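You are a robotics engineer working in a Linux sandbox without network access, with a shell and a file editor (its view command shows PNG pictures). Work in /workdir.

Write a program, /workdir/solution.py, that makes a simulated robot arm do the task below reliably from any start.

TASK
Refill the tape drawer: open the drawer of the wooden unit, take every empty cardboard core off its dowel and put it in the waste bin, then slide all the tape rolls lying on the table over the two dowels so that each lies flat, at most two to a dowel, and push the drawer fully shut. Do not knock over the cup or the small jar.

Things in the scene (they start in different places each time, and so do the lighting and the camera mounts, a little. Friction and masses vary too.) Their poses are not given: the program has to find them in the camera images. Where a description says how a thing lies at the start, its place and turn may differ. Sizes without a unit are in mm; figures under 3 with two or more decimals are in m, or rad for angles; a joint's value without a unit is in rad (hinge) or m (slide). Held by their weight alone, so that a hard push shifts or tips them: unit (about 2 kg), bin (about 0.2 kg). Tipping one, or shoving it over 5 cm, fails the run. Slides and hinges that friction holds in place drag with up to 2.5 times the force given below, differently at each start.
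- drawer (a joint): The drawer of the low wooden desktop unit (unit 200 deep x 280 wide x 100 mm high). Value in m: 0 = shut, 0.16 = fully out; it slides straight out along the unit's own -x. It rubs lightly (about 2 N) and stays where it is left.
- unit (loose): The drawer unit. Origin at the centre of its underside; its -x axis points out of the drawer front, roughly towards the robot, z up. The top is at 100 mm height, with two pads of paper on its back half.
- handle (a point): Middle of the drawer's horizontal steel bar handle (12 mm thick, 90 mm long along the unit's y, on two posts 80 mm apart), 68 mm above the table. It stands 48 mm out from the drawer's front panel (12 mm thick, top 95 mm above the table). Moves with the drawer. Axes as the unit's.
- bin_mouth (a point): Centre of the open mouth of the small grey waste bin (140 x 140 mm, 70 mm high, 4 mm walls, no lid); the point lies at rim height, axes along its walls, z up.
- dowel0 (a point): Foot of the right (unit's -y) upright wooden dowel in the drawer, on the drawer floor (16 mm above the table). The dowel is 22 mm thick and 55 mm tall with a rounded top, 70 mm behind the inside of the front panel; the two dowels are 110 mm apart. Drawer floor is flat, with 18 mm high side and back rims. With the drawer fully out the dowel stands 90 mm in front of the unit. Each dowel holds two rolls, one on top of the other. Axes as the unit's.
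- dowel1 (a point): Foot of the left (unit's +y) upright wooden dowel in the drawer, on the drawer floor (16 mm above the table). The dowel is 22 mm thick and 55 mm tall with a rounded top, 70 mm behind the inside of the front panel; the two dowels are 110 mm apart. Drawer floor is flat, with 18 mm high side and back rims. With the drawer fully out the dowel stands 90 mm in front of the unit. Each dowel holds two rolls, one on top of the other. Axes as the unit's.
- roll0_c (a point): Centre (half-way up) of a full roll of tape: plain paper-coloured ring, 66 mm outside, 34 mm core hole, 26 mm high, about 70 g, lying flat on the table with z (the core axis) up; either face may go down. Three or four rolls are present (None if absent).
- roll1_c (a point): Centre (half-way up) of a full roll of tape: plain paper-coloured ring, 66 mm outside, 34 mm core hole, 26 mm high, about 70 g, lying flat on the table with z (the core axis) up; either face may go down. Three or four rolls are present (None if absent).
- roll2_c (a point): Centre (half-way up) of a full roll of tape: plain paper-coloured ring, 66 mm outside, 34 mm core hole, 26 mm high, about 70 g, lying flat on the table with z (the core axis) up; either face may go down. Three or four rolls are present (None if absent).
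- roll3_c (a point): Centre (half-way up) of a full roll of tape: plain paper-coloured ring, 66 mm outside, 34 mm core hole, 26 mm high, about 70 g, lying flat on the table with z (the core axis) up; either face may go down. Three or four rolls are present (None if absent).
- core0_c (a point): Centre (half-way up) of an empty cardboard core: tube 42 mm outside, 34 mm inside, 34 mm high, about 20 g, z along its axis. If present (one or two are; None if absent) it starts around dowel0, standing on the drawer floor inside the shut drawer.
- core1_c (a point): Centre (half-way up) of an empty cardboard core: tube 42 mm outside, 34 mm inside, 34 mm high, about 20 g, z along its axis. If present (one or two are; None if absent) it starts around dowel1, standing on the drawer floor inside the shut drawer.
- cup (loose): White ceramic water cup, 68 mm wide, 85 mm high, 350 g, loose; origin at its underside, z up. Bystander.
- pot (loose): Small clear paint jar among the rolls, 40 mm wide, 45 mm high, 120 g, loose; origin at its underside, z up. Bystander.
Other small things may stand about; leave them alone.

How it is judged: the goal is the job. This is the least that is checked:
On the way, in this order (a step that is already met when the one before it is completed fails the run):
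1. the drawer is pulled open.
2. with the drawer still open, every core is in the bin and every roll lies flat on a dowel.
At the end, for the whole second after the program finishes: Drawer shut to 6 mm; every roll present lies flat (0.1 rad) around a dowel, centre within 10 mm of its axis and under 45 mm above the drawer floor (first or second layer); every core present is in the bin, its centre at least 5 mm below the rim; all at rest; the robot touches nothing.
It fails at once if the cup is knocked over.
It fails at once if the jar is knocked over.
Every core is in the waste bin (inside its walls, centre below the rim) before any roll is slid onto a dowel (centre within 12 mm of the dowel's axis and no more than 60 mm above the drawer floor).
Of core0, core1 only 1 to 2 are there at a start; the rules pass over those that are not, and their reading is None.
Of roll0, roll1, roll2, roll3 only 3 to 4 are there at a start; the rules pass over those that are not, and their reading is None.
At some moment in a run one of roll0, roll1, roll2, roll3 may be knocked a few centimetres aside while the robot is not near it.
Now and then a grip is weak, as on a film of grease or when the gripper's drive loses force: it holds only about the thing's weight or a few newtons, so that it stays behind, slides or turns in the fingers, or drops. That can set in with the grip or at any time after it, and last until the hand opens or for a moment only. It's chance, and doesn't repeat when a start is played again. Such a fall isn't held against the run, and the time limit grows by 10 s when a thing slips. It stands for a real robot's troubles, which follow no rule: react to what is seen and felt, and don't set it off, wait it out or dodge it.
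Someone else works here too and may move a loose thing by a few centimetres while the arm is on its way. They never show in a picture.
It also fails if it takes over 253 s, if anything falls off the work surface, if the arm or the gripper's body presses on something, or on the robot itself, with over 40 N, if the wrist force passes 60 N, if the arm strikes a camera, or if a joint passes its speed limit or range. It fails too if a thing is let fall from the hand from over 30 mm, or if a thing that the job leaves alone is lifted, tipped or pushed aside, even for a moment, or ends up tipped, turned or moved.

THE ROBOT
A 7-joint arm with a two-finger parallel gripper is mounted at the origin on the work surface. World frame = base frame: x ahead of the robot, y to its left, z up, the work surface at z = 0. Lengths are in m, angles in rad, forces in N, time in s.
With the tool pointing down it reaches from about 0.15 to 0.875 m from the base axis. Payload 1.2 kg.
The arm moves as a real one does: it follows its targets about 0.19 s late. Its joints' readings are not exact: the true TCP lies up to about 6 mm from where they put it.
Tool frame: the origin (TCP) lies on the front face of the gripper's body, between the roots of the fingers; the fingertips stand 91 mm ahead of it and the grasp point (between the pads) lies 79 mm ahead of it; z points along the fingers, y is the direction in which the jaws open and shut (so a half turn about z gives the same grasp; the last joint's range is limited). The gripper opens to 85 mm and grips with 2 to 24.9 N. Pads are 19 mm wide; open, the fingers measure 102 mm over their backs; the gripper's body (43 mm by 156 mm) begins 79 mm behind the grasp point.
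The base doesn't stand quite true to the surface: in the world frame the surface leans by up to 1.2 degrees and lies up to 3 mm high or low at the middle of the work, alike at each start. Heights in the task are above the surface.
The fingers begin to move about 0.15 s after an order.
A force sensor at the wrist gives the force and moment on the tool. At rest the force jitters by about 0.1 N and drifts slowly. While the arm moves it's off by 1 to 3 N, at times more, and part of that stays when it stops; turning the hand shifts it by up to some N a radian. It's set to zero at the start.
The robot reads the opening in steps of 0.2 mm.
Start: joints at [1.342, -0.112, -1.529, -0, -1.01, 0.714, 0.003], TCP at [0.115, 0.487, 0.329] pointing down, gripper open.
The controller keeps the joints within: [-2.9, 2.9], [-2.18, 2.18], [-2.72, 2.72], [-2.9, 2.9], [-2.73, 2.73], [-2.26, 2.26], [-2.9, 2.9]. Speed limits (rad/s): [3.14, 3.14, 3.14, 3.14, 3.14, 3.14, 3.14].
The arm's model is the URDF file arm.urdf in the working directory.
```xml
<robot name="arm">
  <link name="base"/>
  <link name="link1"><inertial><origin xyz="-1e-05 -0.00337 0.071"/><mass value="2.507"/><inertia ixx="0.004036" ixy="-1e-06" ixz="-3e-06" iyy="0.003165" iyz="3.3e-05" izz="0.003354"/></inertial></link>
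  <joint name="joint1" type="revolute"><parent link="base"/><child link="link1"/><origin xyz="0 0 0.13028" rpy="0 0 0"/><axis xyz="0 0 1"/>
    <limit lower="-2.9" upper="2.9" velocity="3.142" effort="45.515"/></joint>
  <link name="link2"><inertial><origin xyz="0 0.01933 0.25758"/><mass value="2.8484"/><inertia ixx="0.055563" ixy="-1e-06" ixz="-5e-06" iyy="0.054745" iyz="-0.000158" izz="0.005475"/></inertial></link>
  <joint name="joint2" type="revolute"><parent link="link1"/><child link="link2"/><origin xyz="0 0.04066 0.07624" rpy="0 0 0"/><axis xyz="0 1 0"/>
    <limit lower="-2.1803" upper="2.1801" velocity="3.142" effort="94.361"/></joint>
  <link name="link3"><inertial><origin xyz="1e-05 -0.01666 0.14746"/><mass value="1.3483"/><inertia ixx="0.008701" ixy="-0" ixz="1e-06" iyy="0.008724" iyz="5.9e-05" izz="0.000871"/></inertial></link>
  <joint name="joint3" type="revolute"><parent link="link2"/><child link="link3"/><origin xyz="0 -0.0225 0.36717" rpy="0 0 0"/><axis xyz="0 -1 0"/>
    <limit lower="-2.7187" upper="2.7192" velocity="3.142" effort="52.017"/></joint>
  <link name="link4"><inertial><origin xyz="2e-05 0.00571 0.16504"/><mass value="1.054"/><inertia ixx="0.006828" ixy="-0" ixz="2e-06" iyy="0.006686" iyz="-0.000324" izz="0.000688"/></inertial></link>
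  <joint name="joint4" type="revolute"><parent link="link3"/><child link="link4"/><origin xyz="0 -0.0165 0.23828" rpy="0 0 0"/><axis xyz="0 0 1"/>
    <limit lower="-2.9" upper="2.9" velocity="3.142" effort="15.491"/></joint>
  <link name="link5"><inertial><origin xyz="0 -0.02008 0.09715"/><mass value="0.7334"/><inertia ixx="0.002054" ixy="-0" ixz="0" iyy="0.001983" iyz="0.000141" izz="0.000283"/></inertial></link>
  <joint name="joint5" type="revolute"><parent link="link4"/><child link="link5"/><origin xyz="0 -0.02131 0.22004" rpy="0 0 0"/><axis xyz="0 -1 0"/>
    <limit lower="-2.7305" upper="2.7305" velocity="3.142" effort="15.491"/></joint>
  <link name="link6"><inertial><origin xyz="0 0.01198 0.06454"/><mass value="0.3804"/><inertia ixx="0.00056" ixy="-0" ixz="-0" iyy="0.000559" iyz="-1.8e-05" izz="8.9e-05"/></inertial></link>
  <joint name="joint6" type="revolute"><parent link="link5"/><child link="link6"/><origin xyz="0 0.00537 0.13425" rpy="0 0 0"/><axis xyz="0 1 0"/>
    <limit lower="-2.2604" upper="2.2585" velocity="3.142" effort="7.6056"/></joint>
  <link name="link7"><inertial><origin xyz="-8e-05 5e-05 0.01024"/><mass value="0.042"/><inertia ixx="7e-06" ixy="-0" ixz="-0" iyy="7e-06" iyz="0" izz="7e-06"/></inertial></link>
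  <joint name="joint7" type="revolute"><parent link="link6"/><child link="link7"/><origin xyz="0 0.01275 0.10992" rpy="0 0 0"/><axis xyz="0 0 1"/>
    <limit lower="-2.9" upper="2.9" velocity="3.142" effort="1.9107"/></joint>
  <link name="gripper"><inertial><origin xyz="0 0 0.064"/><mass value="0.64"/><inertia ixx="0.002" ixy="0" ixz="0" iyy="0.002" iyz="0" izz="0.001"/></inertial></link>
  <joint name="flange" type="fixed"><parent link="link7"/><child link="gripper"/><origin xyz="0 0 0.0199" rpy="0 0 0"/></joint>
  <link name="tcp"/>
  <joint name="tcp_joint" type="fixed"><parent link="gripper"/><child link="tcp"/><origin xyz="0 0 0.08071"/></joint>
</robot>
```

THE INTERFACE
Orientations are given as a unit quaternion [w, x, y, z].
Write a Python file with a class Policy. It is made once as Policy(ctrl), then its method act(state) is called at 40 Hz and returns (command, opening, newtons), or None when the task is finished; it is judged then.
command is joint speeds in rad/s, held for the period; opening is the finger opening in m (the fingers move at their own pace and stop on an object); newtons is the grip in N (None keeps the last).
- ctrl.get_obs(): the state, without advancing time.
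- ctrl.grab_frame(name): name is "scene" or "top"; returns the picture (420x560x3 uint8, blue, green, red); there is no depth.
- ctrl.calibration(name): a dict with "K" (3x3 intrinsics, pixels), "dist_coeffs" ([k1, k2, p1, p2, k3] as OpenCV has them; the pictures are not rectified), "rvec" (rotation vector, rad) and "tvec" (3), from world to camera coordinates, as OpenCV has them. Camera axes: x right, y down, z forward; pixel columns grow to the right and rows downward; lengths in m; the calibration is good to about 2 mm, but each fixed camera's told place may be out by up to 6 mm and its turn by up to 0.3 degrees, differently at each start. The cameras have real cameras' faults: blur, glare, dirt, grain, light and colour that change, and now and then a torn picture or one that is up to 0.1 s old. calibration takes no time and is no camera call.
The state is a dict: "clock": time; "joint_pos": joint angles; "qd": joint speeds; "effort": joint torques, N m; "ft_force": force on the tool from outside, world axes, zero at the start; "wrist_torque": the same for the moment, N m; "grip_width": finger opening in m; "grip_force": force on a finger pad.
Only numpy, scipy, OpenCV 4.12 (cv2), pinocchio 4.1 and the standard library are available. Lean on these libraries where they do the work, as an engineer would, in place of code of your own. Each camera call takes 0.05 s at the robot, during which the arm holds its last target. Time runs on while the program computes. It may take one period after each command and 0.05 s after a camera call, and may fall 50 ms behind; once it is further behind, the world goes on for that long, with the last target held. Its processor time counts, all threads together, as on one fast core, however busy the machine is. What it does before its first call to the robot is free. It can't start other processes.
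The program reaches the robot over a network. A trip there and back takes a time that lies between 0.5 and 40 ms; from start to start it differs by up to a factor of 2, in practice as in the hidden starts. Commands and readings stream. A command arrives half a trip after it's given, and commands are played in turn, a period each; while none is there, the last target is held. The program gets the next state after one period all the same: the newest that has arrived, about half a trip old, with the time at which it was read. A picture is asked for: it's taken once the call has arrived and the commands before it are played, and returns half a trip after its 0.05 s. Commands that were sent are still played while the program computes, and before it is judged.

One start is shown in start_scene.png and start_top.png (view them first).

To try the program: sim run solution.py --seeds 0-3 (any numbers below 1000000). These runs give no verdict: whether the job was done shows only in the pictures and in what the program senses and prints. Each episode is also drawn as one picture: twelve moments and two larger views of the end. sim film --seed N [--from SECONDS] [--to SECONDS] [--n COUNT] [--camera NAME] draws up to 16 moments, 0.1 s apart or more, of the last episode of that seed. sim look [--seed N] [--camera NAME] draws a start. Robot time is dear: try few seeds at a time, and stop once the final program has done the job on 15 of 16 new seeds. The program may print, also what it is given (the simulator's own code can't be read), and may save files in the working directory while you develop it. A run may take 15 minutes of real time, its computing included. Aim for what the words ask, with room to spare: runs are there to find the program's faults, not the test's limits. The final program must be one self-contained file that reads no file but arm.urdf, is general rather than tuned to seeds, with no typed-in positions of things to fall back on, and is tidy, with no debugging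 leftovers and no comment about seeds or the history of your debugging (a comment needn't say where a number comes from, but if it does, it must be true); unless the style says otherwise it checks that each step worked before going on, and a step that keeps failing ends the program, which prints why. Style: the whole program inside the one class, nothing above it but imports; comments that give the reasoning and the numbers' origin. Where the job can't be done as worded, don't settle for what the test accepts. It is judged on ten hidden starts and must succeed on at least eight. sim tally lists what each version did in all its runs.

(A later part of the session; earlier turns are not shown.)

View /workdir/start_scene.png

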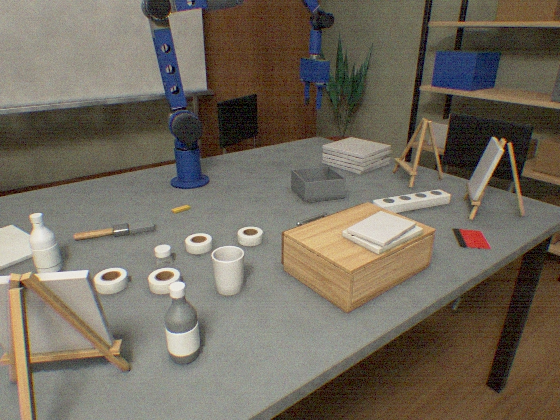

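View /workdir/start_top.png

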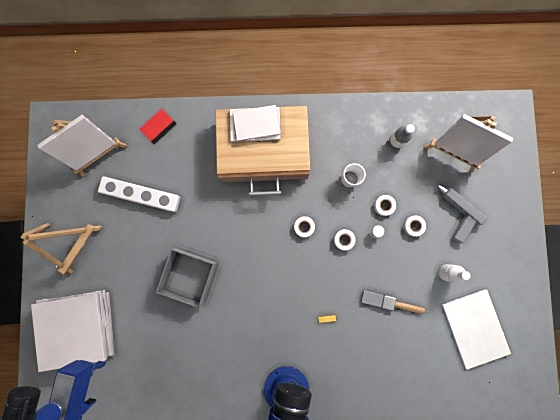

        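return uv, along[:, ::-1] * [1, -1] / np.linalg.norm(along, axis=1, keepdims=True)

    def edge_scores(self, cams, model, places, yaws, blur):
        """For each yaw and place, roughly the share of the model's wire that lies on an edge of its direction."""
        scores = np.zeros((len(yaws), len(places)))
        for cam in cams:
            wire, edges = model(cam), cv2.GaussianBlur(cam.edges, (0, 0), blur)
            shifts = (places @ cam.P[:, :2].T).astype(np.float32)[:, None]
            for score, yaw in zip(scores, yaws):
                nx, ny = self.outline(cam, [*places.mean(0), yaw], wire)[1].T
                h = (self.placed([0, 0, yaw], wire[0]) @ cam.P[:, :3].T + cam.P[:, 3]).astype(np.float32) + shifts
                seen = self.sample(edges, h[..., :2] / h[..., 2:]).reshape(len(places), -1)
                score += seen @ np.c_[nx * nx - ny * ny, 2 * nx * ny].ravel().astype(np.float32) / len(nx)
        return scores / len(cams)

    def find_box(self, cams, model, pose, span, turn, step):
        """Coarse, then fine grid search about a pose. Yaw steps of 8 rad/m move the ends by about one step."""
        for reach, swing, cell in ((span, turn, step), (step, 8 * step, self.RES)):
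            axes = [np.linspace(-r, r, 2 * round(r / cell) + 1) for r in np.broadcast_to(reach, 2)]
            places = np.array(list(itertools.product(*axes))) + pose[:2]
            yaws = pose[2] + np.linspace(-swing, swing, 2 * round(swing / (8 * cell)) + 1)
            scores = self.edge_scores(cams, model, places, yaws, max(0.5, 130 * cell))
            i, j = np.unravel_index(scores.argmax(), scores.shape)
            pose = np.r_[places[j], yaws[i]]
        return pose, scores[i, j]

    def edge_gaps(self, cam, pose):
        """Finds the unit's edges to a fraction of a pixel near a pose; returns any pose's misses as a function."""
        wire = self.unit_wire(cam)
        uv, normal = self.outline(cam, pose, wire)
        steps = np.arange(-3, 3.01, 0.25)
        line = uv[:, None] + steps[:, None] * normal[:, None]
        along = normal[:, None, ::-1] * [1, -1]
        profile = np.mean([self.sample(cam.img, line + k * along) for k in (-1.5, -0.5, 0.5, 1.5)], axis=0)
        jump = np.linalg.norm(profile[:, 8:] - profile[:, :-8], axis=2)
        weight = np.maximum(jump - 0.7 * jump.max(1, keepdims=True), 1e-9)
        shift = weight @ steps[4:-4] / weight.sum(1)
        good = (jump.max(1) > 12) & (abs(shift) < 1.5) & (self.sample(cam.clear, line).min(1) > 0.5)
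        seen = uv + shift[:, None] * normal
        return lambda p: ((self.project(cam, self.placed(p, wire[0])) - seen) * normal).sum(1)[good]

    def track_unit(self):
        pose, score = self.find_box(self.cams, self.unit_wire, self.unit, 0.06, 0.2, 0.006)
        if score > 0.3:
            gaps = [self.edge_gaps(cam, pose) for cam in self.cams]
            self.unit = least_squares(lambda p: np.concatenate([gap(p) for gap in gaps]), pose,
                                      loss="soft_l1", f_scale=0.5).x

    def track_bin(self, least):
        """Follows the bin; it scores about 0.6 in full view and 0.4 or more under the arm."""
        pose, score = self.find_box(self.cams, self.bin_wire, self.bin, 0.07, 0.4, 0.005)
        if score > least:
            self.bin = pose
        return score > least

    def find_bin(self):
        self.bin, score = self.find_box(self.cams, self.bin_wire, np.r_[self.VIEW.mean(0) - [0.1, 0], 0],
                                        (0.25, 0.54), np.pi / 4, 0.008)
        if score < 0.25:
            raise self.Stuck("the bin is not to be seen")

    def measure_travel(self):
        travels = np.arange(-0.004, self.STROKE + 0.006, 0.0005)
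        places = self.unit[:2] - np.outer(travels, self.heading(self.unit[2]))
        scores = self.edge_scores(self.cams, self.drawer_wire, places, [self.unit[2]], 0.7)[0]
        near = abs(travels - travels[scores.argmax()]) < 0.004
        self.travel = np.average(travels, weights=near * np.maximum(scores - 0.8 * scores.max(), 1e-9))

    # ------------------------------------------------------------------- round things, found by template

    def ring_map(self, cam, shape, lo, hi):
        """Normalised correlation with a white ring, in the blue channel, where cardboard and wood are darkest."""
        z, inner, outer, rim = shape
        n = int(rim / self.RES) + 1
        r = np.hypot(*np.mgrid[-n:n + 1, -n:n + 1]) * self.RES
        window = ((r <= rim) / np.sum(r <= rim)).astype(np.float32)
        ring = np.clip((r - inner) / 0.003 + 0.5, 0, 1) * np.clip((outer - r) / 0.003 + 0.5, 0, 1)
        ring -= (ring * window).sum()
        ring *= window / np.sqrt((ring * ring * window).sum())
        view = self.plan_view(cam, cam.img[..., 0], z, lo - n * self.RES, hi + n * self.RES)
        variance = cv2.filter2D(view * view, -1, window) - cv2.filter2D(view, -1, window) ** 2
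        match = cv2.filter2D(view, -1, ring.astype(np.float32)) / np.sqrt(np.maximum(variance, 0) + 16)
        return match[n:-n, n:-n] * self.plan_view(cam, cam.clear, z, lo, hi)

    def peaks(self, scores, lo, least):
        """Yields (xy, score) of a plan view's separate maxima, the best first."""
        scores = scores.copy()
        while True:
            _, best, _, (j, i) = cv2.minMaxLoc(scores)
            if best < least:
                return
            i0, j0 = max(i - 2, 0), max(j - 2, 0)
            m = cv2.moments(np.maximum(scores[i0:i + 3, j0:j + 3] - (best - 0.1), 0))
            yield lo + self.RES * np.array([i0 + m["m01"] / m["m00"], j0 + m["m10"] / m["m00"]]), best
            cv2.circle(scores, (j, i), round(0.045 / self.RES), -9, -1)

    def best_ring(self, cams, shape, centre, span):
        scores = np.mean([self.ring_map(cam, shape, centre - span, centre + span) for cam in cams], axis=0)
        return next(self.peaks(scores, centre - span, -2))

    def roll_shape(self, z, rim):
        """Template of a roll lying at height z. A rim of 0.038 takes in the table around it, 0.030 only the hole."""
        return z + self.ROLL_H, self.HOLE_D / 2, self.ROLL_D / 2, rim

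    def brown_hole(self, cam, xy):
        """Tells a roll's cardboard lining from the grey middle of a socket or of the jar's foot."""
        turn = self.heading(np.linspace(0, 2 * np.pi, 24)).T
        hole, ring = (self.sample(cam.img, self.project(cam, np.c_[xy + r * turn, np.full(24, self.ROLL_H)])[None])
                      .mean((0, 1)) + 1 for r in (0.012, 0.025))
        return hole[2] / hole[0] > 1.16 * ring[2] / ring[0]

    def find_rolls(self, lo, hi, least=0.58):
        """Rolls that are not on a dowel. Either camera will do: glare can blind the top one, the cup the other.

        From above, rolls score 0.7 to 0.9 in fair light; only the cup and the strip's sockets come near.
        From the side, rolls score about 0.9 and look-alikes up to 0.82.
        """
        top = self.ring_map(self.top, self.roll_shape(0, 0.038), lo, hi)
        side = self.ring_map(self.scene, self.roll_shape(0, 0.033), lo, hi)
        rolls = [self.level_roll(xy) for xy, score in self.peaks(top, lo, least)
                 if score > 0.66 or self.brown_hole(self.top, xy) or self.brown_hole(self.scene, xy)]
        for xy, _ in self.peaks(side, lo, 0.85):
            known = [self.along_ray(self.scene, r.xy, r.z + self.ROLL_H, self.ROLL_H) for r in rolls]
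            if (self.brown_hole(self.scene, xy) and not self.in_drawer(xy, 0.03)
                    and all(np.linalg.norm(xy - p) > 0.045 for p in known)):
                rolls.append(self.refine_roll(xy, 0.0))
        taken = [(s.xy, 0.035) for s in self.stands if s.kind == "cup"]
        taken += [(self.dowel(k), 0.011) for k in range(2) if self.travel > 0.1]
        return [r for r in rolls if all(np.linalg.norm(r.xy - xy) > radius for xy, radius in taken)
                and all(np.any(np.abs(self.relative(strip, r.xy)) > self.STRIP[:2]) for strip in self.strips)]

    def level_roll(self, xy):
        """A roll seen from above lies on the ground, unless the side view shows it on other rolls or the unit."""
        ground = z = self.ground(xy)
        for level in (ground + self.ROLL_H, ground + 2 * self.ROLL_H, 0.1) if self.upset else ():
            spot = self.along_ray(self.top, xy, self.ROLL_H, level + self.ROLL_H)
            if self.best_ring([self.scene], self.roll_shape(level, 0.033), spot, 0.006)[1] > 0.85:
                z = level
        return self.refine_roll(self.along_ray(self.top, xy, self.ROLL_H, z + self.ROLL_H), z)

    def refine_roll(self, xy, z):
        """Averages the cameras that see the hole well."""
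        views = [self.best_ring([cam], self.roll_shape(z, 0.030), xy, 0.02) for cam in self.cams]
        weights = [max(score - 0.8, 0) for _, score in views]
        if sum(weights) > 0:
            xy = np.average([p for p, _ in views], axis=0, weights=weights)
        return SimpleNamespace(xy=xy, z=z, views=views)

    def layers_seen(self, k):
        """Rolls on a dowel: any roll shows from above, and only an upper one shows whole from the side."""
        upper = self.best_ring([self.scene], self.roll_shape(self.FLOOR + self.ROLL_H, 0.033), self.dowel(k), 0.01)[1]
        lower = self.best_ring([self.top], self.roll_shape(self.FLOOR, 0.038), self.dowel(k), 0.01)[1]
        return 2 if upper > 0.55 else int(lower > 0.43)  # with no such roll, either scores 0.35 or less

    def offset_in_hand(self):
        """How far the held roll sits off the pads' middle, along the unit's x.

        The jaws centre it along the unit's y, so its bearing in the side view is enough, whatever its height.
        """
        hand = self.measured()
        xy, score = self.best_ring([self.scene], self.roll_shape(hand[2] - self.GRIP_Z, 0.030), hand[:2], 0.03)
        sideways = (hand[:2] - self.scene.eye[:2])[::-1] * [1, -1]
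        offset = (xy - hand[:2]) @ sideways / (self.heading(self.unit[2]) @ sideways)
        return np.clip(offset, -0.012, 0.012) if score > 0.5 else 0.0

    def newcomer(self, before, weights):
        """The patch whose log colour (weights on blue, green, red) has risen most since an earlier top view.

        Finds a fallen thing however it lies. Returns its place, the direction of its long side, and the rise.
        """
        lo, hi = self.VIEW
        change = np.log((self.top.img + 10) / (before.img + 10)) @ np.float32(weights)
        change -= np.median(change, axis=1, keepdims=True)  # exposure and flicker act on whole rows
        view = self.plan_view(self.top, change * self.top.clear * before.clear, 0.035, lo, hi)
        for xy in [t.xy for t in self.rolls + self.stands] + [self.dowel(k) for k in range(2) if self.stack[k]]:
            cv2.circle(view, np.round((xy - lo) / self.RES).astype(int)[::-1].tolist(), round(0.036 / self.RES), 0, -1)
        blobs = cv2.GaussianBlur(view, (0, 0), 0.014 / self.RES) - cv2.GaussianBlur(view, (0, 0), 0.05 / self.RES)
        _, rise, _, centre = cv2.minMaxLoc(blobs)
        patch = cv2.GaussianBlur(view, (0, 0), 1.5)
        patch *= cv2.circle(np.zeros_like(view), centre, round(0.04 / self.RES), 1, -1)
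        corners = cv2.boxPoints(cv2.minAreaRect(np.argwhere(patch >= 0.4 * patch.max()).astype(np.float32)))
        long_side = max(np.diff(corners[:3], axis=0), key=np.linalg.norm)
        return lo + self.RES * corners.mean(0), np.arctan2(long_side[1], long_side[0]), rise

    # ----------------------------------------------------------------------------------------- looking

    def register(self):
        """Bundle adjustment: corrects both cameras until they agree on the unit and the rolls."""
        poses = [self.find_box([cam], self.unit_wire, self.unit, 0.04, 0.06, 0.008)[0] for cam in self.cams]
        gaps = [self.edge_gaps(cam, pose) for cam, pose in zip(self.cams, poses)]
        rolls = [r for r in self.find_rolls(*self.VIEW) if min(score for _, score in r.views) > 0.85]
        pixels = [[self.project(cam, np.r_[r.views[k][0], self.ROLL_H]) for r in rolls]
                  for k, cam in enumerate(self.cams)]
        # Priors near half the stated bounds: cameras 6 mm and 0.3 degrees, table 1.2 degrees and 3 mm.
        spread = np.r_[np.tile([0.0035] * 3 + [0.003] * 3, 2), 0.008, 0.008, 0.002]

        def misfit(x):
            parts = [x[:15] / spread]
            for k, cam in enumerate(self.cams):
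                self.aim(cam, x[6 * k:6 * k + 6], x[12:15])
                parts.append(gaps[k](x[15:18]))
                parts += [(self.project(cam, np.r_[xy, self.ROLL_H]) - uv) / 0.35
                          for xy, uv in zip(x[18:].reshape(-1, 2), pixels[k])]
            return np.concatenate(parts)

        start = np.concatenate([np.zeros(15), poses[0], *(r.xy for r in rolls)])
        best = least_squares(misfit, start, loss="soft_l1", x_scale=0.003, max_nfev=40).x
        misfit(best)  # leaves the cameras aimed at the solution
        self.unit = best[15:18]

    def first_look(self):
        self.shoot()
        lo, hi = self.VIEW
        self.unit, score = self.find_box([self.top], self.unit_wire, np.r_[self.VIEW.mean(0) + [0.15, 0], 0],
                                         (0.2, 0.35), 0.4, 0.01)
        if score < 0.45:
            raise self.Stuck("the drawer unit is not to be seen")
        self.register()
        self.find_bin()
        for y in (-0.3, 0.3):  # a power strip matters only where it may reach into the drawer's way
            beside = np.r_[self.on_drawer(-0.15, y), self.unit[2]]
            pose, score = self.find_box([self.top], self.strip_wire, beside, 0.16, 0.7, 0.008)
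            if score > 0.6:
                self.strips.append(pose)
        # A white top counts if both cameras see it at the thing's height. Bottles come last and with a low
        # bar, because one too many costs only a detour.
        for kind, least, most in (("cup", 0.35, 1), ("jar", 0.5, 1), ("bottle", 0.55, 4)):
            scores = np.mean([self.ring_map(cam, self.TOPS[kind], lo, hi) for cam in self.cams], axis=0)
            found = (SimpleNamespace(kind=kind, xy=xy, score=score) for xy, score in self.peaks(scores, lo, least)
                     if all(np.linalg.norm(xy - other.xy) > 0.045 for other in self.rolls + self.stands))
            self.stands += list(itertools.islice(found, most))
            if kind == "cup":
                self.rolls = self.find_rolls(lo, hi)
        self.count = int(np.clip(len(self.rolls), 3, 4))
        self.last_view = self.full_view = SimpleNamespace(img=self.top.img, clear=self.top.clear)

    def look(self):
        """Takes pictures from where the arm is and follows whatever someone may have shifted."""
        yield from self.settle()
        self.shoot()
        self.track_unit()
        for stand in self.stands:
            xy, score = self.best_ring(self.cams, self.TOPS[stand.kind], stand.xy, 0.06)
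            if score > 0.8 * stand.score:
                stand.xy = xy
        yield from self.tick()

    def survey(self):
        """Steps out of the cameras' way and finds everything afresh."""
        yield from self.fly(self.PARK, self.pose[3], self.HIGH)
        yield from self.look()
        self.measure_travel()
        if not self.track_bin(0.42):
            self.find_bin()
        self.rolls = self.find_rolls(*self.VIEW)
        if self.rolls_missing():
            self.rolls = self.find_rolls(*self.VIEW, least=0.48)  # a leaning roll matches less well
        self.last_view = SimpleNamespace(img=self.top.img, clear=self.top.clear)
        if not self.rolls_missing():
            self.full_view = self.last_view
        yield from self.tick()

    def rolls_missing(self):
        return len(self.rolls) + sum(self.stack) < self.count

    # ---------------------------------------------------------------------------------------- planning

    def fence(self, pose, radius, segments):
        return [(x, y, radius, z) for x, y, z in self.placed(pose, self.wire(segments, 0.006)[0])]

    def bystanders(self, kinds):
        """The bin, the strips and the round things of some kinds, as upright cylinders (x, y, radius, top)."""
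        rows = [(*s.xy, *part) for s in self.stands if s.kind in kinds for part in self.PROFILES[s.kind]]
        rows += self.fence(self.bin, 0.002, self.rectangle(0.068, 0.068, 0.070))
        for strip in self.strips:
            rows += self.fence(strip, 0.002, self.rectangle(*self.STRIP))
        return np.array(rows)

    def obstacles(self, but=None):
        """Everything known but one roll, as upright cylinders (x, y, radius, top)."""
        rows = [(*r.xy, self.ROLL_D / 2, r.z + self.ROLL_H) for r in self.rolls if r is not but]
        rows += [(*self.dowel(k), (self.ROLL_D if self.stack[k] else self.DOWEL_D) / 2, self.DOWEL_TOP)
                 for k in range(2)]
        panel, bar = -0.106 - self.travel, self.BAR_X - self.travel
        rows += self.fence(self.unit, 0.006, [
            *self.rectangle(0.094, 0.134, 0.1), [(panel, -0.134, 0.095), (panel, 0.134, 0.095)],
            *([(panel, y, 0.034), (-0.1, y, 0.034)] for y in (-0.122, 0.122)),  # side rims
            *([(panel, y, 0.074), (bar, y, 0.074)] for y in (-0.04, 0.04)),  # the handle's posts
            [(bar, -0.045, 0.074), (bar, 0.045, 0.074)]])
        return np.vstack([self.bystanders(self.PROFILES), rows])

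    def sweep_gap(self, unit, xy):
        """Signed distance of plan points from the ground that the unit, its open drawer and the hand on it cover."""
        x, y = self.relative(unit, xy).T
        gaps = []
        for front, half in ((-0.112 - self.STROKE, 0.14), (self.BAR_X - self.STROKE - 0.035, 0.045)):
            dx, dy = np.maximum(front - x, x - 0.1), abs(y) - half
            gaps.append(np.hypot(np.maximum(dx, 0), np.maximum(dy, 0)) + np.minimum(np.maximum(dx, dy), 0))
        return np.minimum(*gaps)

    def turned_unit(self, angle):
        pivot = self.unit[:2] + self.PIVOT * self.heading(self.unit[2])
        return np.r_[pivot - self.PIVOT * self.heading(self.unit[2] + angle), self.unit[2] + angle]

    def needed_turn(self):
        """The least turn of the unit that lets the drawer out; the most, 0.3 rad, shifts its centre by 18 mm."""
        things = self.bystanders(("cup", "jar"))
        angles = np.array(sorted(np.arange(-30, 31) / 100, key=abs))
        gaps = np.array([(self.sweep_gap(self.turned_unit(a), things[:, :2]) - things[:, 2]).min() for a in angles])
        if gaps.max() < 0:
            raise self.Stuck("something that must be left alone stands in the drawer's way")
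        return 0.0 if gaps[0] > min(0.001, gaps.max() / 2) else angles[np.argmax(np.minimum(gaps, 0.006))]

    def free_spot(self):
        """The nearest bare piece of table on which a roll is in nothing's way and can be gripped again."""
        spots = np.array(list(itertools.product(np.arange(0.32, 0.68, 0.015), np.arange(-0.36, 0.36, 0.015))))
        things = self.obstacles()
        room = (np.linalg.norm(spots[:, None] - things[:, :2], axis=2) - things[:, 2]).min(1)
        room = np.minimum(room, self.sweep_gap(self.unit, spots))
        disc = np.concatenate([r * self.heading(np.linspace(0, 2 * np.pi, 30)).T for r in np.arange(0.01, 0.07, 0.01)])
        ground = (spots[:, None] + disc) @ np.eye(2, 3)
        clutter = sum(self.sample(cam.busy, self.project(cam, ground)).mean(1) for cam in self.cams)
        cost = np.linalg.norm(spots - self.pose[:2], axis=1) + clutter + 10 * np.maximum(0.08 - room, 0)
        return spots[cost.argmin()]

    def best_jaws(self, xy, z, but=None):
        """The jaw direction that leaves the hand most room, fingertips at height z, and that room."""
        things = self.obstacles(but)
        yaws = np.radians(np.arange(0, 180, 4))
        along = np.abs((things[:, :2] - xy) @ self.heading(yaws))
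        across = np.abs((things[:, :2] - xy) @ self.heading(yaws + np.pi / 2))
        room = np.full(len(yaws), np.inf)
        # Two boxes (half length, half width, underside): the fingers with all that lies between them, and
        # the body with the finger slides that hang about 10 mm below it.
        half = self.opening / 2
        for length, width, underside in ((half + 0.009, 0.010, z), (0.078, 0.022, z + self.TIP - 0.01)):
            gap = np.hypot(np.maximum(along - length, 0), np.maximum(across - width, 0))
            room = np.minimum(room, np.maximum(gap - things[:, 2:3], 2 * (underside - things[:, 3:])).min(0))
        # Unnamed small things show as edges where the fingers would land.
        patch = np.array(list(itertools.product(half + np.arange(0.003, 0.019, 0.003),
                                                np.arange(-0.015, 0.016, 0.003), [z + 0.01])))
        landings = np.array([np.vstack([self.placed([*xy, yaw + side], patch) for side in (0, np.pi)]) for yaw in yaws])
        merit = np.tanh(room / 0.025) - 0.8 * self.sample(self.top.busy, self.project(self.top, landings)).mean(1)
        for place, yaw in self.failed_grasps:
            if np.linalg.norm(place - xy) < 0.02:
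                merit -= 0.5 * np.cos(yaws - yaw) ** 8
        return yaws[merit.argmax()], room[merit.argmax()]

    def route(self, goal):
        """A via point and height for a load: short, and not over the cup or the jar, which a drop could upset."""
        start = self.pose[:2]
        vias = (start + goal) / 2 + np.array(list(itertools.product(np.linspace(-0.2, 0.2, 17), repeat=2)))
        vias = vias[np.linalg.norm(vias, axis=1) > 0.25]
        u = np.linspace(0, 1, 16)[:, None, None]
        paths = np.concatenate([start + u * (vias - start), vias + u * (goal - vias)])
        cost = np.ones(paths.shape[:2])
        for stand in self.stands:
            cost += 12 * np.clip((0.11 - np.linalg.norm(paths - stand.xy, axis=2)) / 0.06, 0, 1)
        for x, y, radius, _ in self.obstacles():
            cost = np.maximum(cost, 3.0 * (np.hypot(paths[..., 0] - x, paths[..., 1] - y) < radius + 0.035))
        best = np.argmin((np.linalg.norm(np.diff(paths, axis=0), axis=2) * cost[1:]).sum(0))
        near_bottle = any(np.linalg.norm(paths[:, best] - s.xy, axis=1).min() < 0.095
                          for s in self.stands if s.kind == "bottle")
        return vias[best], self.HIGH if near_bottle else self.LOW

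    # ------------------------------------------------------------------------------------------ motion

    def hand(self, q):
        pin.framesForwardKinematics(self.model, self.data, np.array(q))
        return self.data.oMf[self.tcp].copy()

    def measured(self):
        return self.hand(self.state["joint_pos"]).act(np.array([0, 0, self.TIP])) - self.offset

    def attitude(self):
        c, s = self.heading(self.pose[3])
        return np.array([[-s, c, 0], [c, s, 0], [0, 0, -1]])

    def tick(self):
        """One period: steers the joint targets to self.pose, and notices a load that has slipped out."""
        R = self.attitude()
        goal = self.pose[:3] + self.offset - self.TIP * R[:, 2]
        q = self.q + 0.01 * (self.START - self.q) * [0, 1, 1, 1, 1, 1, 0]  # the spare joint keeps the start's posture
        for _ in range(3):
            J = pin.computeFrameJacobian(self.model, self.data, q, self.tcp, pin.LOCAL_WORLD_ALIGNED)
            hand = self.hand(q)
            error = np.r_[goal - hand.translation, pin.log3(R @ hand.rotation.T)]
            q = q + J.T @ np.linalg.solve(J @ J.T + 1e-5 * np.eye(6), error)
        q = np.clip(q, self.model.lowerPositionLimit + 0.05, self.model.upperPositionLimit - 0.05)
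        speeds = (q - self.q) / self.DT
        speeds /= max(1.0, np.abs(speeds).max() / 2.3)  # three quarters of the joints' limit
        self.q = self.q + speeds * self.DT
        yield speeds, self.opening, self.newtons
        if self.holding and self.state["grip_width"] < 0.024:  # narrower than a roll or core lying any way
            self.holding, self.upset = False, True
            self.say("the load has slipped out of the hand")

    def wait(self, seconds):
        for _ in range(round(seconds / self.DT)):
            yield from self.tick()

    def settle(self):
        for _ in range(round(0.8 / self.DT)):
            if np.linalg.norm(self.measured() - self.pose[:3]) < 0.0015:
                break
            yield from self.tick()

    def move(self, *waypoints, speed=0.35):
        """Straight lines through poses, with starts, corners and stops smoothed over 0.4 s."""
        points = np.array([self.pose, *waypoints])
        legs = np.diff(points, axis=0)
        spans = np.maximum(np.linalg.norm(legs[:, :3], axis=1) / speed, np.abs(legs[:, 3]) / 1.3)
        times = np.r_[0, np.cumsum(spans + 1e-6)]
        if times[-1] < 0.002:
            return
        window = np.hanning(16)
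        clock = np.arange(-15 * self.DT, times[-1] + 16 * self.DT, self.DT)
        track = [np.convolve(np.interp(clock, times, axis), window / window.sum(), "valid") for axis in points.T]
        for pose in np.transpose(track):
            self.pose = pose
            yield from self.tick()

    def lift(self, z, speed=0.25):
        yield from self.move([*self.pose[:2], z, self.pose[3]], speed=speed)

    def nearest_yaw(self, xy, yaw):
        """Of the half turns that give the same grasp, the nearest that keeps the last joint well in range."""
        options = yaw + np.pi * np.arange(-3, 4)
        options = options[np.abs(np.arctan2(xy[1], xy[0]) + np.pi / 2 - options) < 2.4]
        return options[np.argmin(np.abs(options - self.pose[3]))]

    def fly(self, xy, yaw, z):
        if self.pose[2] < self.LOW - 0.001:
            yield from self.lift(z)
        yield from self.move([*xy, z, self.nearest_yaw(xy, yaw)])

    def hover(self, target):
        """Flies over target() = (xy, jaw direction), and follows it if a last look shows that it has moved."""
        for _ in range(self.TRIES):
            xy, yaw = target()
            yield from self.fly(xy, yaw, self.LOW)
            yield from self.look()
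            if np.linalg.norm(target()[0] - xy) < 0.005:
                break
        yield from self.fly(*target(), self.LOW)

    def carry(self, xy, yaw, speed):
        via, z = self.route(xy)
        yield from self.lift(z, speed=0.12)
        yield from self.wait(0.2)  # the arm's lag, or it would cut the corner next to a neighbour
        if self.holding:
            yaw = self.nearest_yaw(xy, yaw)
            yield from self.move([*via, z, (yaw + self.pose[3]) / 2], [*xy, self.LOW, yaw], speed=speed)

    def tare(self):
        """The force reading drifts with every move, so it is zeroed at rest before each use."""
        self.zero = np.zeros(3)
        for _ in range(4):
            yield from self.tick()
            self.zero += np.array(self.state["ft_force"]) / 4

    def force(self):
        return self.state["ft_force"] - self.zero

    def feel(self, *stages, limit=3.0):
        """Moves straight up or down through (height, speed) stages; stops and returns True on touching something.

        The arm is about 4 N/mm stiff this way and lags its target, so stages that expect contact are slow.
        """
        yield from self.settle()
        yield from self.tare()
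        sign = np.sign(stages[-1][0] - self.pose[2])
        ends = sign * np.maximum.accumulate(sign * np.array([self.pose[2]] + [z for z, _ in stages]))
        times = np.r_[0, np.cumsum(np.abs(np.diff(ends)) / [speed for _, speed in stages])]
        for t in np.arange(self.DT, times[-1] + 0.3, self.DT):
            self.pose[2] = np.interp(t, times, ends)
            yield from self.tick()
            if -sign * self.force()[2] > limit:
                self.pose[2] = self.measured()[2]
                return True
        return False

    # ---------------------------------------------------------------------------------------- grasping

    def release(self, width):
        self.holding, self.opening, self.newtons = False, width, 10.0
        for _ in range(round(1.2 / self.DT)):
            yield from self.tick()
            if self.state["grip_width"] > width - 0.002:
                break

    def pinch(self):
        """Closes on part of the drawer and lets that centre the hand; returns the width.

        About 3 N sideways turns the unit, so the jaws close slowly, with the least grip, while the arm gives way.
        """
        yield from self.tare()
        axis = np.r_[self.heading(self.pose[3]), 0]
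        self.opening, self.newtons = self.state["grip_width"], 2.0
        calm = 0
        for _ in range(round(6.0 / self.DT)):
            push = self.force() @ axis
            if abs(push) < 0.7:
                self.opening = max(self.opening - 0.025 * self.DT, 0.0)
            if abs(push) > 0.4:
                self.pose[:3] += axis * np.clip(push, -3, 3) * 0.003 * self.DT
            stalled = self.opening < max(self.state["grip_width"] - 0.008, 0.001)
            calm = calm + 1 if stalled and abs(push) < 0.6 else 0
            if calm > 5:
                break
            yield from self.tick()
        self.opening = 0.0
        self.pose[:3] += axis * ((self.measured() - self.pose[:3]) @ axis) / 2
        return self.state["grip_width"]

    def correct(self, felt, seen, yaw):
        """Shifts the offset along one direction so that felt and seen places agree; False if it is too much."""
        shift = self.heading(yaw) * ((felt - seen) @ self.heading(yaw))
        if np.linalg.norm(self.offset[:2] + shift) > 0.02:  # more than the stated errors of arm and camera together
            return False
        self.offset[:2] += shift
        self.pose[:2] -= shift
        return True

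    def straddle(self, ground, height):
        """Lowers the open jaws around a thing, finding the leaning ground by touch; False if they cannot get there."""
        for _ in range(3):
            moment = np.array(self.state["wrist_torque"])
            touched = yield from self.feel((ground + height + 0.025, 0.09), (ground + 0.012, 0.05),
                                           (ground - 0.012, 0.025))
            z = self.pose[2] if touched else ground
            if z > ground + height + 0.012:
                return False
            jaws = self.heading(self.pose[3])
            side = np.sign((self.state["wrist_torque"] - moment)[:2] @ [jaws[1], -jaws[0]])
            yield from self.lift(z + 0.012)  # the joints stick, and would not follow a step of only GRIP_Z
            yield from self.wait(0.2)
            if z < ground + 0.014:
                yield from self.lift(z + self.GRIP_Z)
                yield from self.wait(0.3)
                return True
            # A finger has landed on the thing; the moment tells which, and the hand steps that way.
            yield from self.move(self.pose + np.r_[0.006 * side * jaws, 0, 0])
            yield from self.settle()
        return False

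    def grasp(self, ground, height, widths, newtons):
        """Grips the thing below the hand, firmly once the width shows that it is the thing; False if that fails."""
        if (yield from self.straddle(ground, height)):
            wide, self.opening, self.newtons = self.opening, 0.0, 5.0
            yield from self.wait(0.25)
            readings = []
            while len(readings) < 5 or (np.ptp(readings[-5:]) > 0.0005 and len(readings) < 60):
                readings.append(self.state["grip_width"])
                yield from self.tick()
            if widths[0] < readings[-1] < widths[1]:
                self.newtons, self.holding = newtons, True
                yield from self.wait(0.2)
                return True
            yield from self.release(wide)
        self.say("missed the grasp")
        self.failed_grasps.append((self.pose[:2].copy(), self.pose[3]))
        return False

    # -------------------------------------------------------------------------------------- the drawer

    def take_bar(self):
        """Pinches the handle's bar; False if it is not there."""
        self.opening = 0.044  # puts the far finger midway between the bar and the panel
        yield from self.hover(lambda: (self.on_drawer(self.BAR_X, 0), self.unit[2]))
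        blocked = yield from self.feel((0.09, 0.1), (self.BAR_Z - 0.011, 0.05))
        if not blocked and abs((yield from self.pinch()) - self.BAR_D) < 0.004:
            return True
        self.say("missed the handle")
        yield from self.release(0.04)
        return False

    def slide_drawer(self, goal):
        """Slides the drawer to goal by the bar; False if it meets more than its own drag of at most 5 N.

        The unit itself slides at little over 5 N, and at less if the hand lifts it. So the bar is only hooked,
        and the finger slides down it as it goes: its friction then presses the unit onto the table.
        """
        self.opening, self.newtons = self.BAR_D + 0.003, 24.0
        yield from self.wait(0.3)
        axis = np.sign(self.travel - goal) * self.heading(self.unit[2])
        start = self.pose.copy()
        for done in np.arange(0, abs(self.travel - goal) + 0.0025, 0.055 * self.DT):
            self.pose = start + np.r_[done * axis, -0.06 * done, 0]
            yield from self.tick()
            if -self.force()[:2] @ axis > 9.0:
                self.pose[:2] = self.measured()[:2]
                return False
        yield from self.wait(0.5)
        return True

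    def turn_unit(self, angle):
        """Drags the bar sideways, along the arc on which the unit turns of itself."""
        self.newtons = 15.0
        bar = [self.BAR_X - self.travel, 0, 0]
        arc = [self.pose + np.r_[self.placed(self.turned_unit(a), bar) - self.placed(self.unit, bar), a]
               for a in np.linspace(0, angle, 5)[1:]]
        yield from self.move(*arc, speed=0.025)
        yield from self.wait(0.5)

    def open_drawer(self):
        """Clears the drawer's way and pulls it fully out. The bar, felt and then seen, gives the offset along it."""
        origin, blocks = self.unit[:2], 0
        for _ in range(3 * self.TRIES):
            shut = self.travel < 0.02
            angle = self.needed_turn() if shut else 0.0
            in_way = [r for r in self.rolls
                      if shut and self.sweep_gap(self.turned_unit(angle), r.xy) < self.ROLL_D / 2 + 0.006]
            felt = None
            if shut and self.upset and self.rolls_missing():
                yield from self.topple()
            elif in_way:
                self.say("moving a roll out of the drawer's way")
                if (yield from self.pick_roll(in_way)):
                    yield from self.put_down()
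            elif (yield from self.take_bar()):
                if angle:
                    self.say(f"turning the unit by {angle:.2f} rad, so that its drawer clears what is in the way")
                    yield from self.turn_unit(angle)
                else:
                    blocks += not (yield from self.slide_drawer(self.STROKE))
                    if abs((yield from self.pinch(tared=True)) - self.BAR_D) < 0.002:
                        felt = self.measured()[:2]
                yield from self.release(0.04)
            yield from self.survey()
            if (self.travel > self.STROKE - 0.01 and felt is not None
                    and self.correct(felt, self.on_drawer(self.BAR_X, 0), self.unit[2])):
                self.say(f"the drawer is {1000 * self.travel:.0f} mm open")
                return
            if blocks > 1 or np.linalg.norm(self.unit[:2] - origin) > 0.06:
                break
        raise self.Stuck("the drawer does not open")

    def shut_drawer(self):
        for _ in range(self.TRIES):
            if (yield from self.take_bar()):
                yield from self.slide_drawer(-0.003)  # the arm yields about this much against the stop
                yield from self.release(0.04)
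            yield from self.survey()
            if self.travel < 0.0025:
                self.say("the drawer is shut")
                return
        raise self.Stuck("the drawer does not shut")

    # --------------------------------------------------------------------------------------- the cores

    def bin_spot(self):
        """One place for each core, side by side, with the jaws square to the bin's walls."""
        yaw = self.bin[2] + np.pi / 2 * np.round((self.unit[2] + np.pi / 2 - self.bin[2]) / (np.pi / 2))
        return self.bin[:2] + self.heading(yaw + np.pi / 2) * (0.026 if self.binned else -0.026), yaw

    def bin_core(self):
        """Carries the core to the bin and lets go just above its floor; returns where, or None if it is lost."""
        yield from self.carry(*self.bin_spot(), speed=0.12)  # slowly, so that a dropped core does not roll far
        for _ in range(self.TRIES):
            if not self.holding:
                return None
            yield from self.look()
            self.track_bin(0.25)
            yield from self.fly(*self.bin_spot(), self.LOW)
            yield from self.feel((0.095, 0.08), (0.020, 0.06), limit=2.5)
            if self.holding and self.pose[2] < 0.06:  # below the rim
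                yield from self.release(self.state["grip_width"] + 0.014)
                return self.pose[:2].copy()
            yield from self.lift(self.LOW)
        raise self.Stuck("the core does not go into the bin")

    def dispose(self, k):
        """Takes the pinched core off dowel k and sees it into the bin; False if it seems to have stayed behind."""
        before = self.last_view
        self.newtons, self.holding = 20.0, True
        yield from self.wait(0.2)
        yield from self.feel((0.09, 0.08), limit=8.0)
        for _ in range(self.TRIES + 1):
            let_go = (yield from self.bin_core()) if self.holding else None
            yield from self.survey()
            # A core raises red against blue by 0.11 or more; an unchanged table mostly stays below 0.05.
            xy, _, rise = self.newcomer(before, (-1, 0, 1))
            if (let_go is not None and self.in_bin(let_go)) or (rise > 0.08 and self.in_bin(xy)):
                return True
            if rise <= 0.08 or np.linalg.norm(xy - self.dowel(k)) < 0.02:
                return False
            self.say("fetching the fallen core")
            self.opening = 0.07
            yield from self.fly(xy, self.best_jaws(xy, self.ground(xy))[0], self.HIGH)
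            yield from self.grasp(self.ground(xy), self.CORE_D, (0.03, 0.056), 20.0)  # by its ends, side or corners
        raise self.Stuck("a fallen core cannot be got into the bin")

    def clear_dowel(self, k):
        """Works on a dowel until the jaws feel it bare, which also gives the offset across the drawer."""
        unaccounted = False
        for _ in range(self.TRIES + 1):
            self.opening = 0.076  # wider would bring the outer finger over the drawer's rim
            yield from self.hover(lambda: (self.dowel(k), self.unit[2] + np.pi / 2))
            blocked = yield from self.feel((0.08, 0.1), (self.FLOOR + 0.011, 0.05))
            width = 0.0 if blocked else (yield from self.pinch())
            if abs(width - self.CORE_D) < 0.005:
                unaccounted = not (yield from self.dispose(k))
                if not unaccounted:
                    self.binned += 1
                    self.say(f"the core from dowel {k} is in the bin")
                continue
            bare = abs(width - self.DOWEL_D) < 0.003
            if bare:
                yield from self.look()  # the pinch may have turned the unit a little
                bare = self.correct(self.measured()[:2], self.dowel(k), self.unit[2] + np.pi / 2)
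            yield from self.release(0.05 if bare else 0.076)
            if bare and unaccounted:
                raise self.Stuck("a core has fallen and is not to be seen")
            if bare:
                return
            yield from self.survey()
        raise self.Stuck(f"dowel {k} does not come bare")

    # --------------------------------------------------------------------------------------- the rolls

    def pick_roll(self, rolls):
        """Grips the roll with most room about it, which makes room for the others; False if that fails."""
        self.opening = 0.085
        plans = [(roll, *self.best_jaws(roll.xy, roll.z, but=roll)) for roll in rolls]
        roll, yaw, _ = max(plans, key=lambda plan: plan[2])
        yield from self.fly(roll.xy, yaw, max(self.HIGH, roll.z + 0.1))
        before = np.array([s.xy for s in self.stands] + [self.unit[:2]])
        yield from self.look()
        moved = np.abs(before - ([s.xy for s in self.stands] + [self.unit[:2]])).max() > 0.006
        moved |= any(min(np.linalg.norm(new.xy - old.xy) for old in self.rolls) > 0.005
                     for new in self.find_rolls(roll.xy - 0.14, roll.xy + 0.14, least=0.66))
        # Twice running, it is rather the arm's shadow than another shift, and the descent is guarded anyway.
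        self.replanned = moved and not self.replanned
        if self.replanned:
            self.say("something has moved; looking again")
            return False
        self.rolls = [r for r in self.rolls if r is not roll]
        return (yield from self.grasp(roll.z, self.ROLL_H, (self.ROLL_D - 0.004, self.ROLL_D + 0.006), 24.0))

    def put_down(self):
        """Lays the gripped roll on a bare piece of table."""
        yield from self.carry(self.free_spot(), self.pose[3], speed=0.2)
        if self.holding:
            yield from self.feel((0.05, 0.08), (0.015, 0.05), (-0.015, 0.025))
            yield from self.release(0.085)

    def thread_roll(self, k):
        """Slides the gripped roll down dowel k until it rests; False if it is lost or will not go."""
        yield from self.carry(self.dowel(k), self.unit[2] + np.pi / 2, speed=0.2)
        if not self.holding:
            return False
        yield from self.look()
        aim = np.array([self.DOWEL_X - self.offset_in_hand(), self.DOWEL_Y[k]])
        top = self.DOWEL_TOP + self.GRIP_Z
        seat = self.FLOOR + self.stack[k] * self.ROLL_H + self.GRIP_Z
        # If it lands on the dowel's top, search in steps of about the play, mostly across the jaws.
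        for shift in np.array([(0, 0), (-7, 0), (7, 0), (0, 7), (0, -7), (-13, 0), (13, 0)]) / 1000:
            if not self.holding:
                break
            xy = self.on_drawer(*(aim + shift))
            yield from self.move([*xy, self.pose[2], self.nearest_yaw(xy, self.unit[2] + np.pi / 2)])
            yield from self.feel((top + 0.012, 0.08), (top - 0.012, 0.03), (seat + 0.008, 0.06),
                                 (seat - 0.018, 0.025), limit=4.0)
            if self.holding and self.pose[2] < top - 0.012:
                yield from self.release(0.077)
                return True
            yield from self.lift(self.pose[2] + 0.01)
        return False

    def layers_felt(self, k):
        """Presses both fingertips on whatever is around a dowel, which seats a hung roll and tells the height."""
        self.opening = 0.042
        yield from self.fly(self.dowel(k), self.unit[2] + np.pi / 2, self.LOW)
        yield from self.feel((0.105, 0.08), (self.FLOOR - 0.01, 0.035), limit=5.0)
        return int(np.clip(round((self.pose[2] - self.FLOOR) / self.ROLL_H), 0, 2))

    def topple(self):
        """Pushes over a roll that has landed on its edge, towards the side with more room."""
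        xy, tread, rise = self.newcomer(self.full_view, (1, 0, 0))
        if rise < 0.1:
            raise self.Stuck("a roll has fallen and is not to be seen")
        self.say("pushing over a roll that stands on its edge")
        ground = self.ground(xy)
        xy = self.along_ray(self.top, xy, 0.035, ground + 0.045)
        things = self.obstacles()
        push = max((self.heading(tread + turn) for turn in (-np.pi / 2, np.pi / 2)),
                   key=lambda d: (np.linalg.norm(things[:, :2] - (xy + 0.05 * d), axis=1) - things[:, 2]).min())
        self.opening = 0.0
        yield from self.fly(xy - 0.035 * push, tread + np.pi / 2, self.HIGH)
        if not (yield from self.feel((ground + 0.09, 0.08), (ground + 0.05, 0.05))):
            yield from self.move(self.pose + np.r_[0.05 * push, 0, 0], speed=0.06)
            yield from self.wait(0.4)

    def load_rolls(self):
        """Fills the dowels in turn, the far one first, and checks the stacks in the pictures after each roll."""
        overruled = [None, None]
        for _ in range(self.count + 3 * self.TRIES):
            yield from self.survey()
            seen = [self.layers_seen(k) for k in range(2)]
            odd = [k for k in range(2) if seen[k] not in (self.stack[k], overruled[k])]
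            if odd:  # touch decides, and the same picture is not doubted twice
                for k in odd:
                    self.stack[k], overruled[k] = (yield from self.layers_felt(k)), seen[k]
                    self.say(f"felt {self.stack[k]} on dowel {k}")
            elif sum(self.stack) == 4 or not (self.rolls or self.rolls_missing()):
                return
            elif not self.rolls:
                if self.upset:
                    yield from self.topple()
            elif (yield from self.pick_roll(self.rolls)):
                k = int(self.stack[1] <= self.stack[0])
                if (yield from self.thread_roll(k)):
                    self.stack[k] += 1
                    self.say(f"a roll is on dowel {k}")
                elif self.holding:
                    self.say("the roll does not go on; laying it down to grip it anew")
                    self.upset = True
                    yield from self.put_down()
        raise self.Stuck(f"only {sum(self.stack)} of {self.count} rolls are on the dowels")

    def job(self):
        self.first_look()
        self.say(f"{len(self.rolls)} rolls on the table")
        yield from self.open_drawer()
        for k in range(2):
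            yield from self.clear_dowel(k)
        yield from self.load_rolls()
        yield from self.shut_drawer()
        self.say(f"done: {self.binned} in the bin, {sum(self.stack)} on the dowels")
E
python3 - <<'E'
exec(open('dev/ed.py').read())
sub("        yield from self.tare()\n        axis = np.r_","        axis = np.r_")
sub("self.pinch(tared=True)","self.pinch()")
sub('''                self.pose[2] = self.measured()[2]
                return True
        return False
''','''                self.pose[2] = self.measured()[2]
                return True
        yield from self.tare()
        return False
''')
sub("so it is zeroed at rest before each use.","so it is zeroed before and after a free descent.")
save()
s=open('dev/wrap.txt').read()
s=s.replace("    def act(s, st):","""    def feel(s,*a,**k):
        r=yield from super().feel(*a,**k)
        if r and (s.holding or s.pose[2]>.008): s.say('   touch z %.4f F %s'%(s.pose[2],s.force().round(1)))
        return r
    def offset_in_hand(s):
        r=super().offset_in_hand(); s.say('   in hand %.1f'%(r*1e3)); return r
    def grasp(s,*a):
        s.say('   grasp %s room %.3f'%(s.pose,s.best_jaws(s.pose[:2],a[0])[1])); return (yield from super().grasp(*a))
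    def slide_drawer(s,g):
        n=len(s.log); r=yield from super().slide_drawer(g); F=np.array([l[3] for l in s.log[n+30:]]).reshape(-1,3)-s.zero
        if len(F): s.say('   slide %s drag %s max %.1f'%(r,np.median(F,0).round(1),abs(F[:,0]).max()))
        return r
    def shut_drawer(s):
        yield from super().shut_drawer(); s.say('   travel %.1f unit %s'%(s.travel*1e3,s.unit))
    def act(s, st):""")
open('dev/wrap.txt','w').write(s)
E
sed -i 's/p.best_jaws(r.xy,.002,.083)/p.best_jaws(r.xy,0,r)/; s/len(p.rolls),\[/len(p.rolls),p.needed_turn(),[/' dev/off.py; python3 dev/off.py; awk 'length>120' solution.py
cat > dev/p_edge.txt <<'E'
Base2=Policy
class Policy(Base2):
    tilt=0.; did=False
    def attitude(s): return super().attitude()@cv2.Rodrigues(np.array([0,s.tilt,0.]))[0]
    def tilt_to(s,a):
        for t in np.linspace(s.tilt,a,80): s.tilt=t; yield from s.tick()
        yield from s.wait(.4)
    def open_drawer(s):
        r=max(s.rolls,key=lambda r:s.best_jaws(r.xy,0,r)[1]-abs(r.xy[1]+.15)*.3); yaw=np.arctan2(r.xy[1],r.xy[0])+np.pi/2
        yield from s.fly(r.xy,yaw,.17); yield from s.tilt_to(.75)
        d=s.attitude()[:,2]; yield from s.move(np.r_[r.xy+.008*d[:2],.1,s.pose[3]]); yield from s.feel((.04,.08),(.011,.04)); s.opening=0; s.newtons=24; yield from s.wait(1)
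        s.rolls=[x for x in s.rolls if x is not r]; xy=s.free_spot(); yield from s.lift(.12); yield from s.move(np.r_[xy,.12,s.pose[3]]); yield from s.tilt_to(.75-np.pi/2)
        yield from s.feel((.05,.08),(0,.025)); yield from s.release(.085); yield from s.lift(.17); yield from s.tilt_to(0); s.upset=True
        yield from s.survey(); s.say('rolls %d'%len(s.rolls))
        yield from super().open_drawer()
        raise s.Stuck('test over, rolls %d'%len(s.rolls))
E
dev/go.sh 18,20 dev/p_edge.txt
```

```text
0 5.04 [ 0.781  0.07  -0.102] [0.362 0.449 0.295] -1.4 4 0.0 [('cup', 0.65), ('jar', 0.92), ('bottle', 0.88), ('bottle', 0.77)]
1 4.88 [0.748 0.171 0.092] [ 0.42   0.429 -0.294] -1.2 4 0.0 [('cup', 0.68), ('jar', 0.89), ('bottle', 0.88), ('bottle', 0.79)]
2 4.82 [ 0.654  0.09  -0.084] [0.376 0.441 0.345] -0.0 4 0.0 [('cup', 0.7), ('jar', 0.91), ('bottle', 0.89), ('bottle', 0.82)]
3 4.02 [0.73  0.031 0.02 ] [ 0.458  0.413 -0.179] -1.1 3 0.0 [('cup', 0.69), ('jar', 0.89), ('bottle', 0.9), ('bottle', 0.8)]
4 4.05 [ 0.732  0.152 -0.084] [0.42  0.385 0.393] -0.9 3 0.0 [('cup', 0.7), ('jar', 0.91), ('bottle', 0.86), ('bottle', 0.8)]
5 3.72 [ 0.763  0.226 -0.039] [ 0.325  0.359 -0.049] -1.1 3 0.25 [('cup', 0.6), ('jar', 0.89), ('bottle', 0.85), ('bottle', 0.76), ('bottle', 0.58)]
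6 3.57 [ 0.777  0.132 -0.02 ] [ 0.317  0.367 -0.359] -0.9 3 0.0 [('cup', 0.74), ('jar', 0.92), ('bottle', 0.89), ('bottle', 0.78)]
7 3.95 [ 0.75   0.106 -0.054] [0.392 0.417 0.393] -0.9 4 0.0 [('cup', 0.62), ('jar', 0.89), ('bottle', 0.89), ('bottle', 0.77)]
8 4.35 [0.784 0.119 0.057] [ 0.39   0.399 -0.212] -0.9 3 0.0 [('cup', 0.7), ('jar', 0.86), ('bottle', 0.76), ('bottle', 0.72)]
9 3.53 [0.756 0.177 0.056] [ 0.46   0.439 -0.147] -1.4 3 0.0 [('cup', 0.62), ('jar', 0.75), ('bottle', 0.73), ('bottle', 0.71)]
10 3.44 [ 0.745  0.121 -0.072] [ 0.406  0.304 -0.31 ] -0.2 3 0.0 [('cup', 0.72), ('jar', 0.92), ('bottle', 0.9), ('bottle', 0.77), ('bottle', 0.57)]
11 3.61 [ 0.643  0.098 -0.091] [0.291 0.306 0.147] -1.8 3 0.0 [('cup', 0.52), ('jar', 0.6), ('bottle', 0.57)]
12 3.38 [ 0.697  0.085 -0.067] [ 0.41   0.32  -0.032] -0.7 3 0.0 [('cup', 0.55), ('jar', 0.89), ('bottle', 0.79), ('bottle', 0.78)]
13 3.43 [ 0.759  0.193 -0.049] [0.301 0.341 0.048] -0.0 4 0.08 [('cup', 0.73), ('jar', 0.91), ('bottle', 0.88), ('bottle', 0.85)]
14 3.83 [0.778 0.162 0.077] [ 0.313  0.361 -0.228] -1.0 4 0.0 [('cup', 0.56), ('jar', 0.7), ('bottle', 0.8), ('bottle', 0.78)]
15 4.02 [ 0.716  0.119 -0.091] [ 0.396  0.359 -0.081] -0.9 3 0.0 [('cup', 0.67), ('jar', 0.91), ('bottle', 0.86), ('bottle', 0.84)]
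16 3.64 [ 0.747  0.148 -0.028] [0.364 0.407 0.131] -0.6 3 0.0 [('cup', 0.68), ('jar', 0.91), ('bottle', 0.86), ('bottle', 0.8), ('bottle', 0.61)]
17 4.36 [ 0.719  0.036 -0.023] [0.36  0.349 0.081] -1.2 4 0.0 [('cup', 0.62), ('jar', 0.91), ('bottle', 0.89), ('bottle', 0.84), ('bottle', 0.57), ('bottle', 0.56)]
18 3.68 [ 0.696  0.11  -0.085] [0.458 0.377 0.196] -0.5 3 0.0 [('cup', 0.59), ('jar', 0.73), ('bottle', 0.74), ('bottle', 0.59)]
19 3.32 [ 0.771  0.072 -0.085] [ 0.406  0.397 -0.049] -0.0 4 0.0 [('cup', 0.68), ('jar', 0.89), ('bottle', 0.87), ('bottle', 0.82)]
20 3.39 [0.654 0.152 0.005] [0.347 0.369 0.262] -0.4 4 0.0 [('cup', 0.66), ('jar', 0.91), ('bottle', 0.88), ('bottle', 0.81), ('bottle', 0.77)]
21 3.65 [ 0.757  0.064 -0.082] [ 0.335  0.379 -0.228] -0.8 4 0.0 [('cup', 0.73), ('jar', 0.87), ('bottle', 0.84), ('bottle', 0.8)]
22 3.78 [0.727 0.08  0.029] [ 0.305  0.318 -0.065] -0.6 4 0.0 [('cup', 0.62), ('jar', 0.87), ('bottle', 0.8), ('bottle', 0.76)]
23 3.47 [ 0.705  0.134 -0.08 ] [0.444 0.439 0.016] -0.5 3 0.0 [('cup', 0.59), ('jar', 0.92), ('bottle', 0.92), ('bottle', 0.84)]
seed 18: ran (38.62 s, 1.17 s of it while the program computed)
  peaks (forces smoothed over 0.04 s; joint_speed as a share of its limit): {'wrist_N': 6.67, 'joint_speed': 0.53}; upsets: ['roll2 knocked at 21.0 s']
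  printed:
    [  0.0 s] 3 rolls on the table
    [ 16.5 s]    touch z 0.0275 F [-1.   1.   3.2]
    [ 22.4 s] rolls 3
    [ 32.2 s]    slide True drag [3.7 0.1 2.2] max 4.4
    [ 37.3 s]   offset [ 0.4 -0.   0. ] unit [ 0.6966  0.1104 -0.0954]
    [ 37.3 s] the drawer is 157 mm open
    [ 37.3 s] giving up: test over, rolls 3
seed 20: ran (129.5 s, 3.7 s of it while the program computed)
  peaks (forces smoothed over 0.04 s; joint_speed as a share of its limit): {'wrist_N': 4.13, 'joint_speed': 0.47}; upsets: ['bin was moved 26 mm at 2.0 s']
  printed:
    [  0.0 s] 4 rolls on the table
    [ 16.4 s]    touch z 0.0256 F [-1.6  0.6  3.9]
    [ 22.2 s] rolls 3
    [ 22.2 s] pushing over a roll that stands on its edge
    [ 31.1 s] pushing over a roll that stands on its edge
    [ 39.7 s] pushing over a roll that stands on its edge
    [ 48.6 s] pushing over a roll that stands on its edge
    [ 57.4 s] pushing over a roll that stands on its edge
    [ 66.2 s] pushing over a roll that stands on its edge
    [ 75.1 s] pushing over a roll that stands on its edge
    [ 84.0 s] pushing over a roll that stands on its edge
    [ 92.9 s] pushing over a roll that stands on its edge
    [101.7 s] pushing over a roll that stands on its edge
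    [110.5 s] pushing over a roll that stands on its edge
    [119.4 s] pushing over a roll that stands on its edge
    [128.1 s] giving up: the drawer does not open
seed 18 drawn, picture: /workdir/pics/film_45_18.png
seed 20 drawn, picture: /workdir/pics/film_45_20.png
2 run
```

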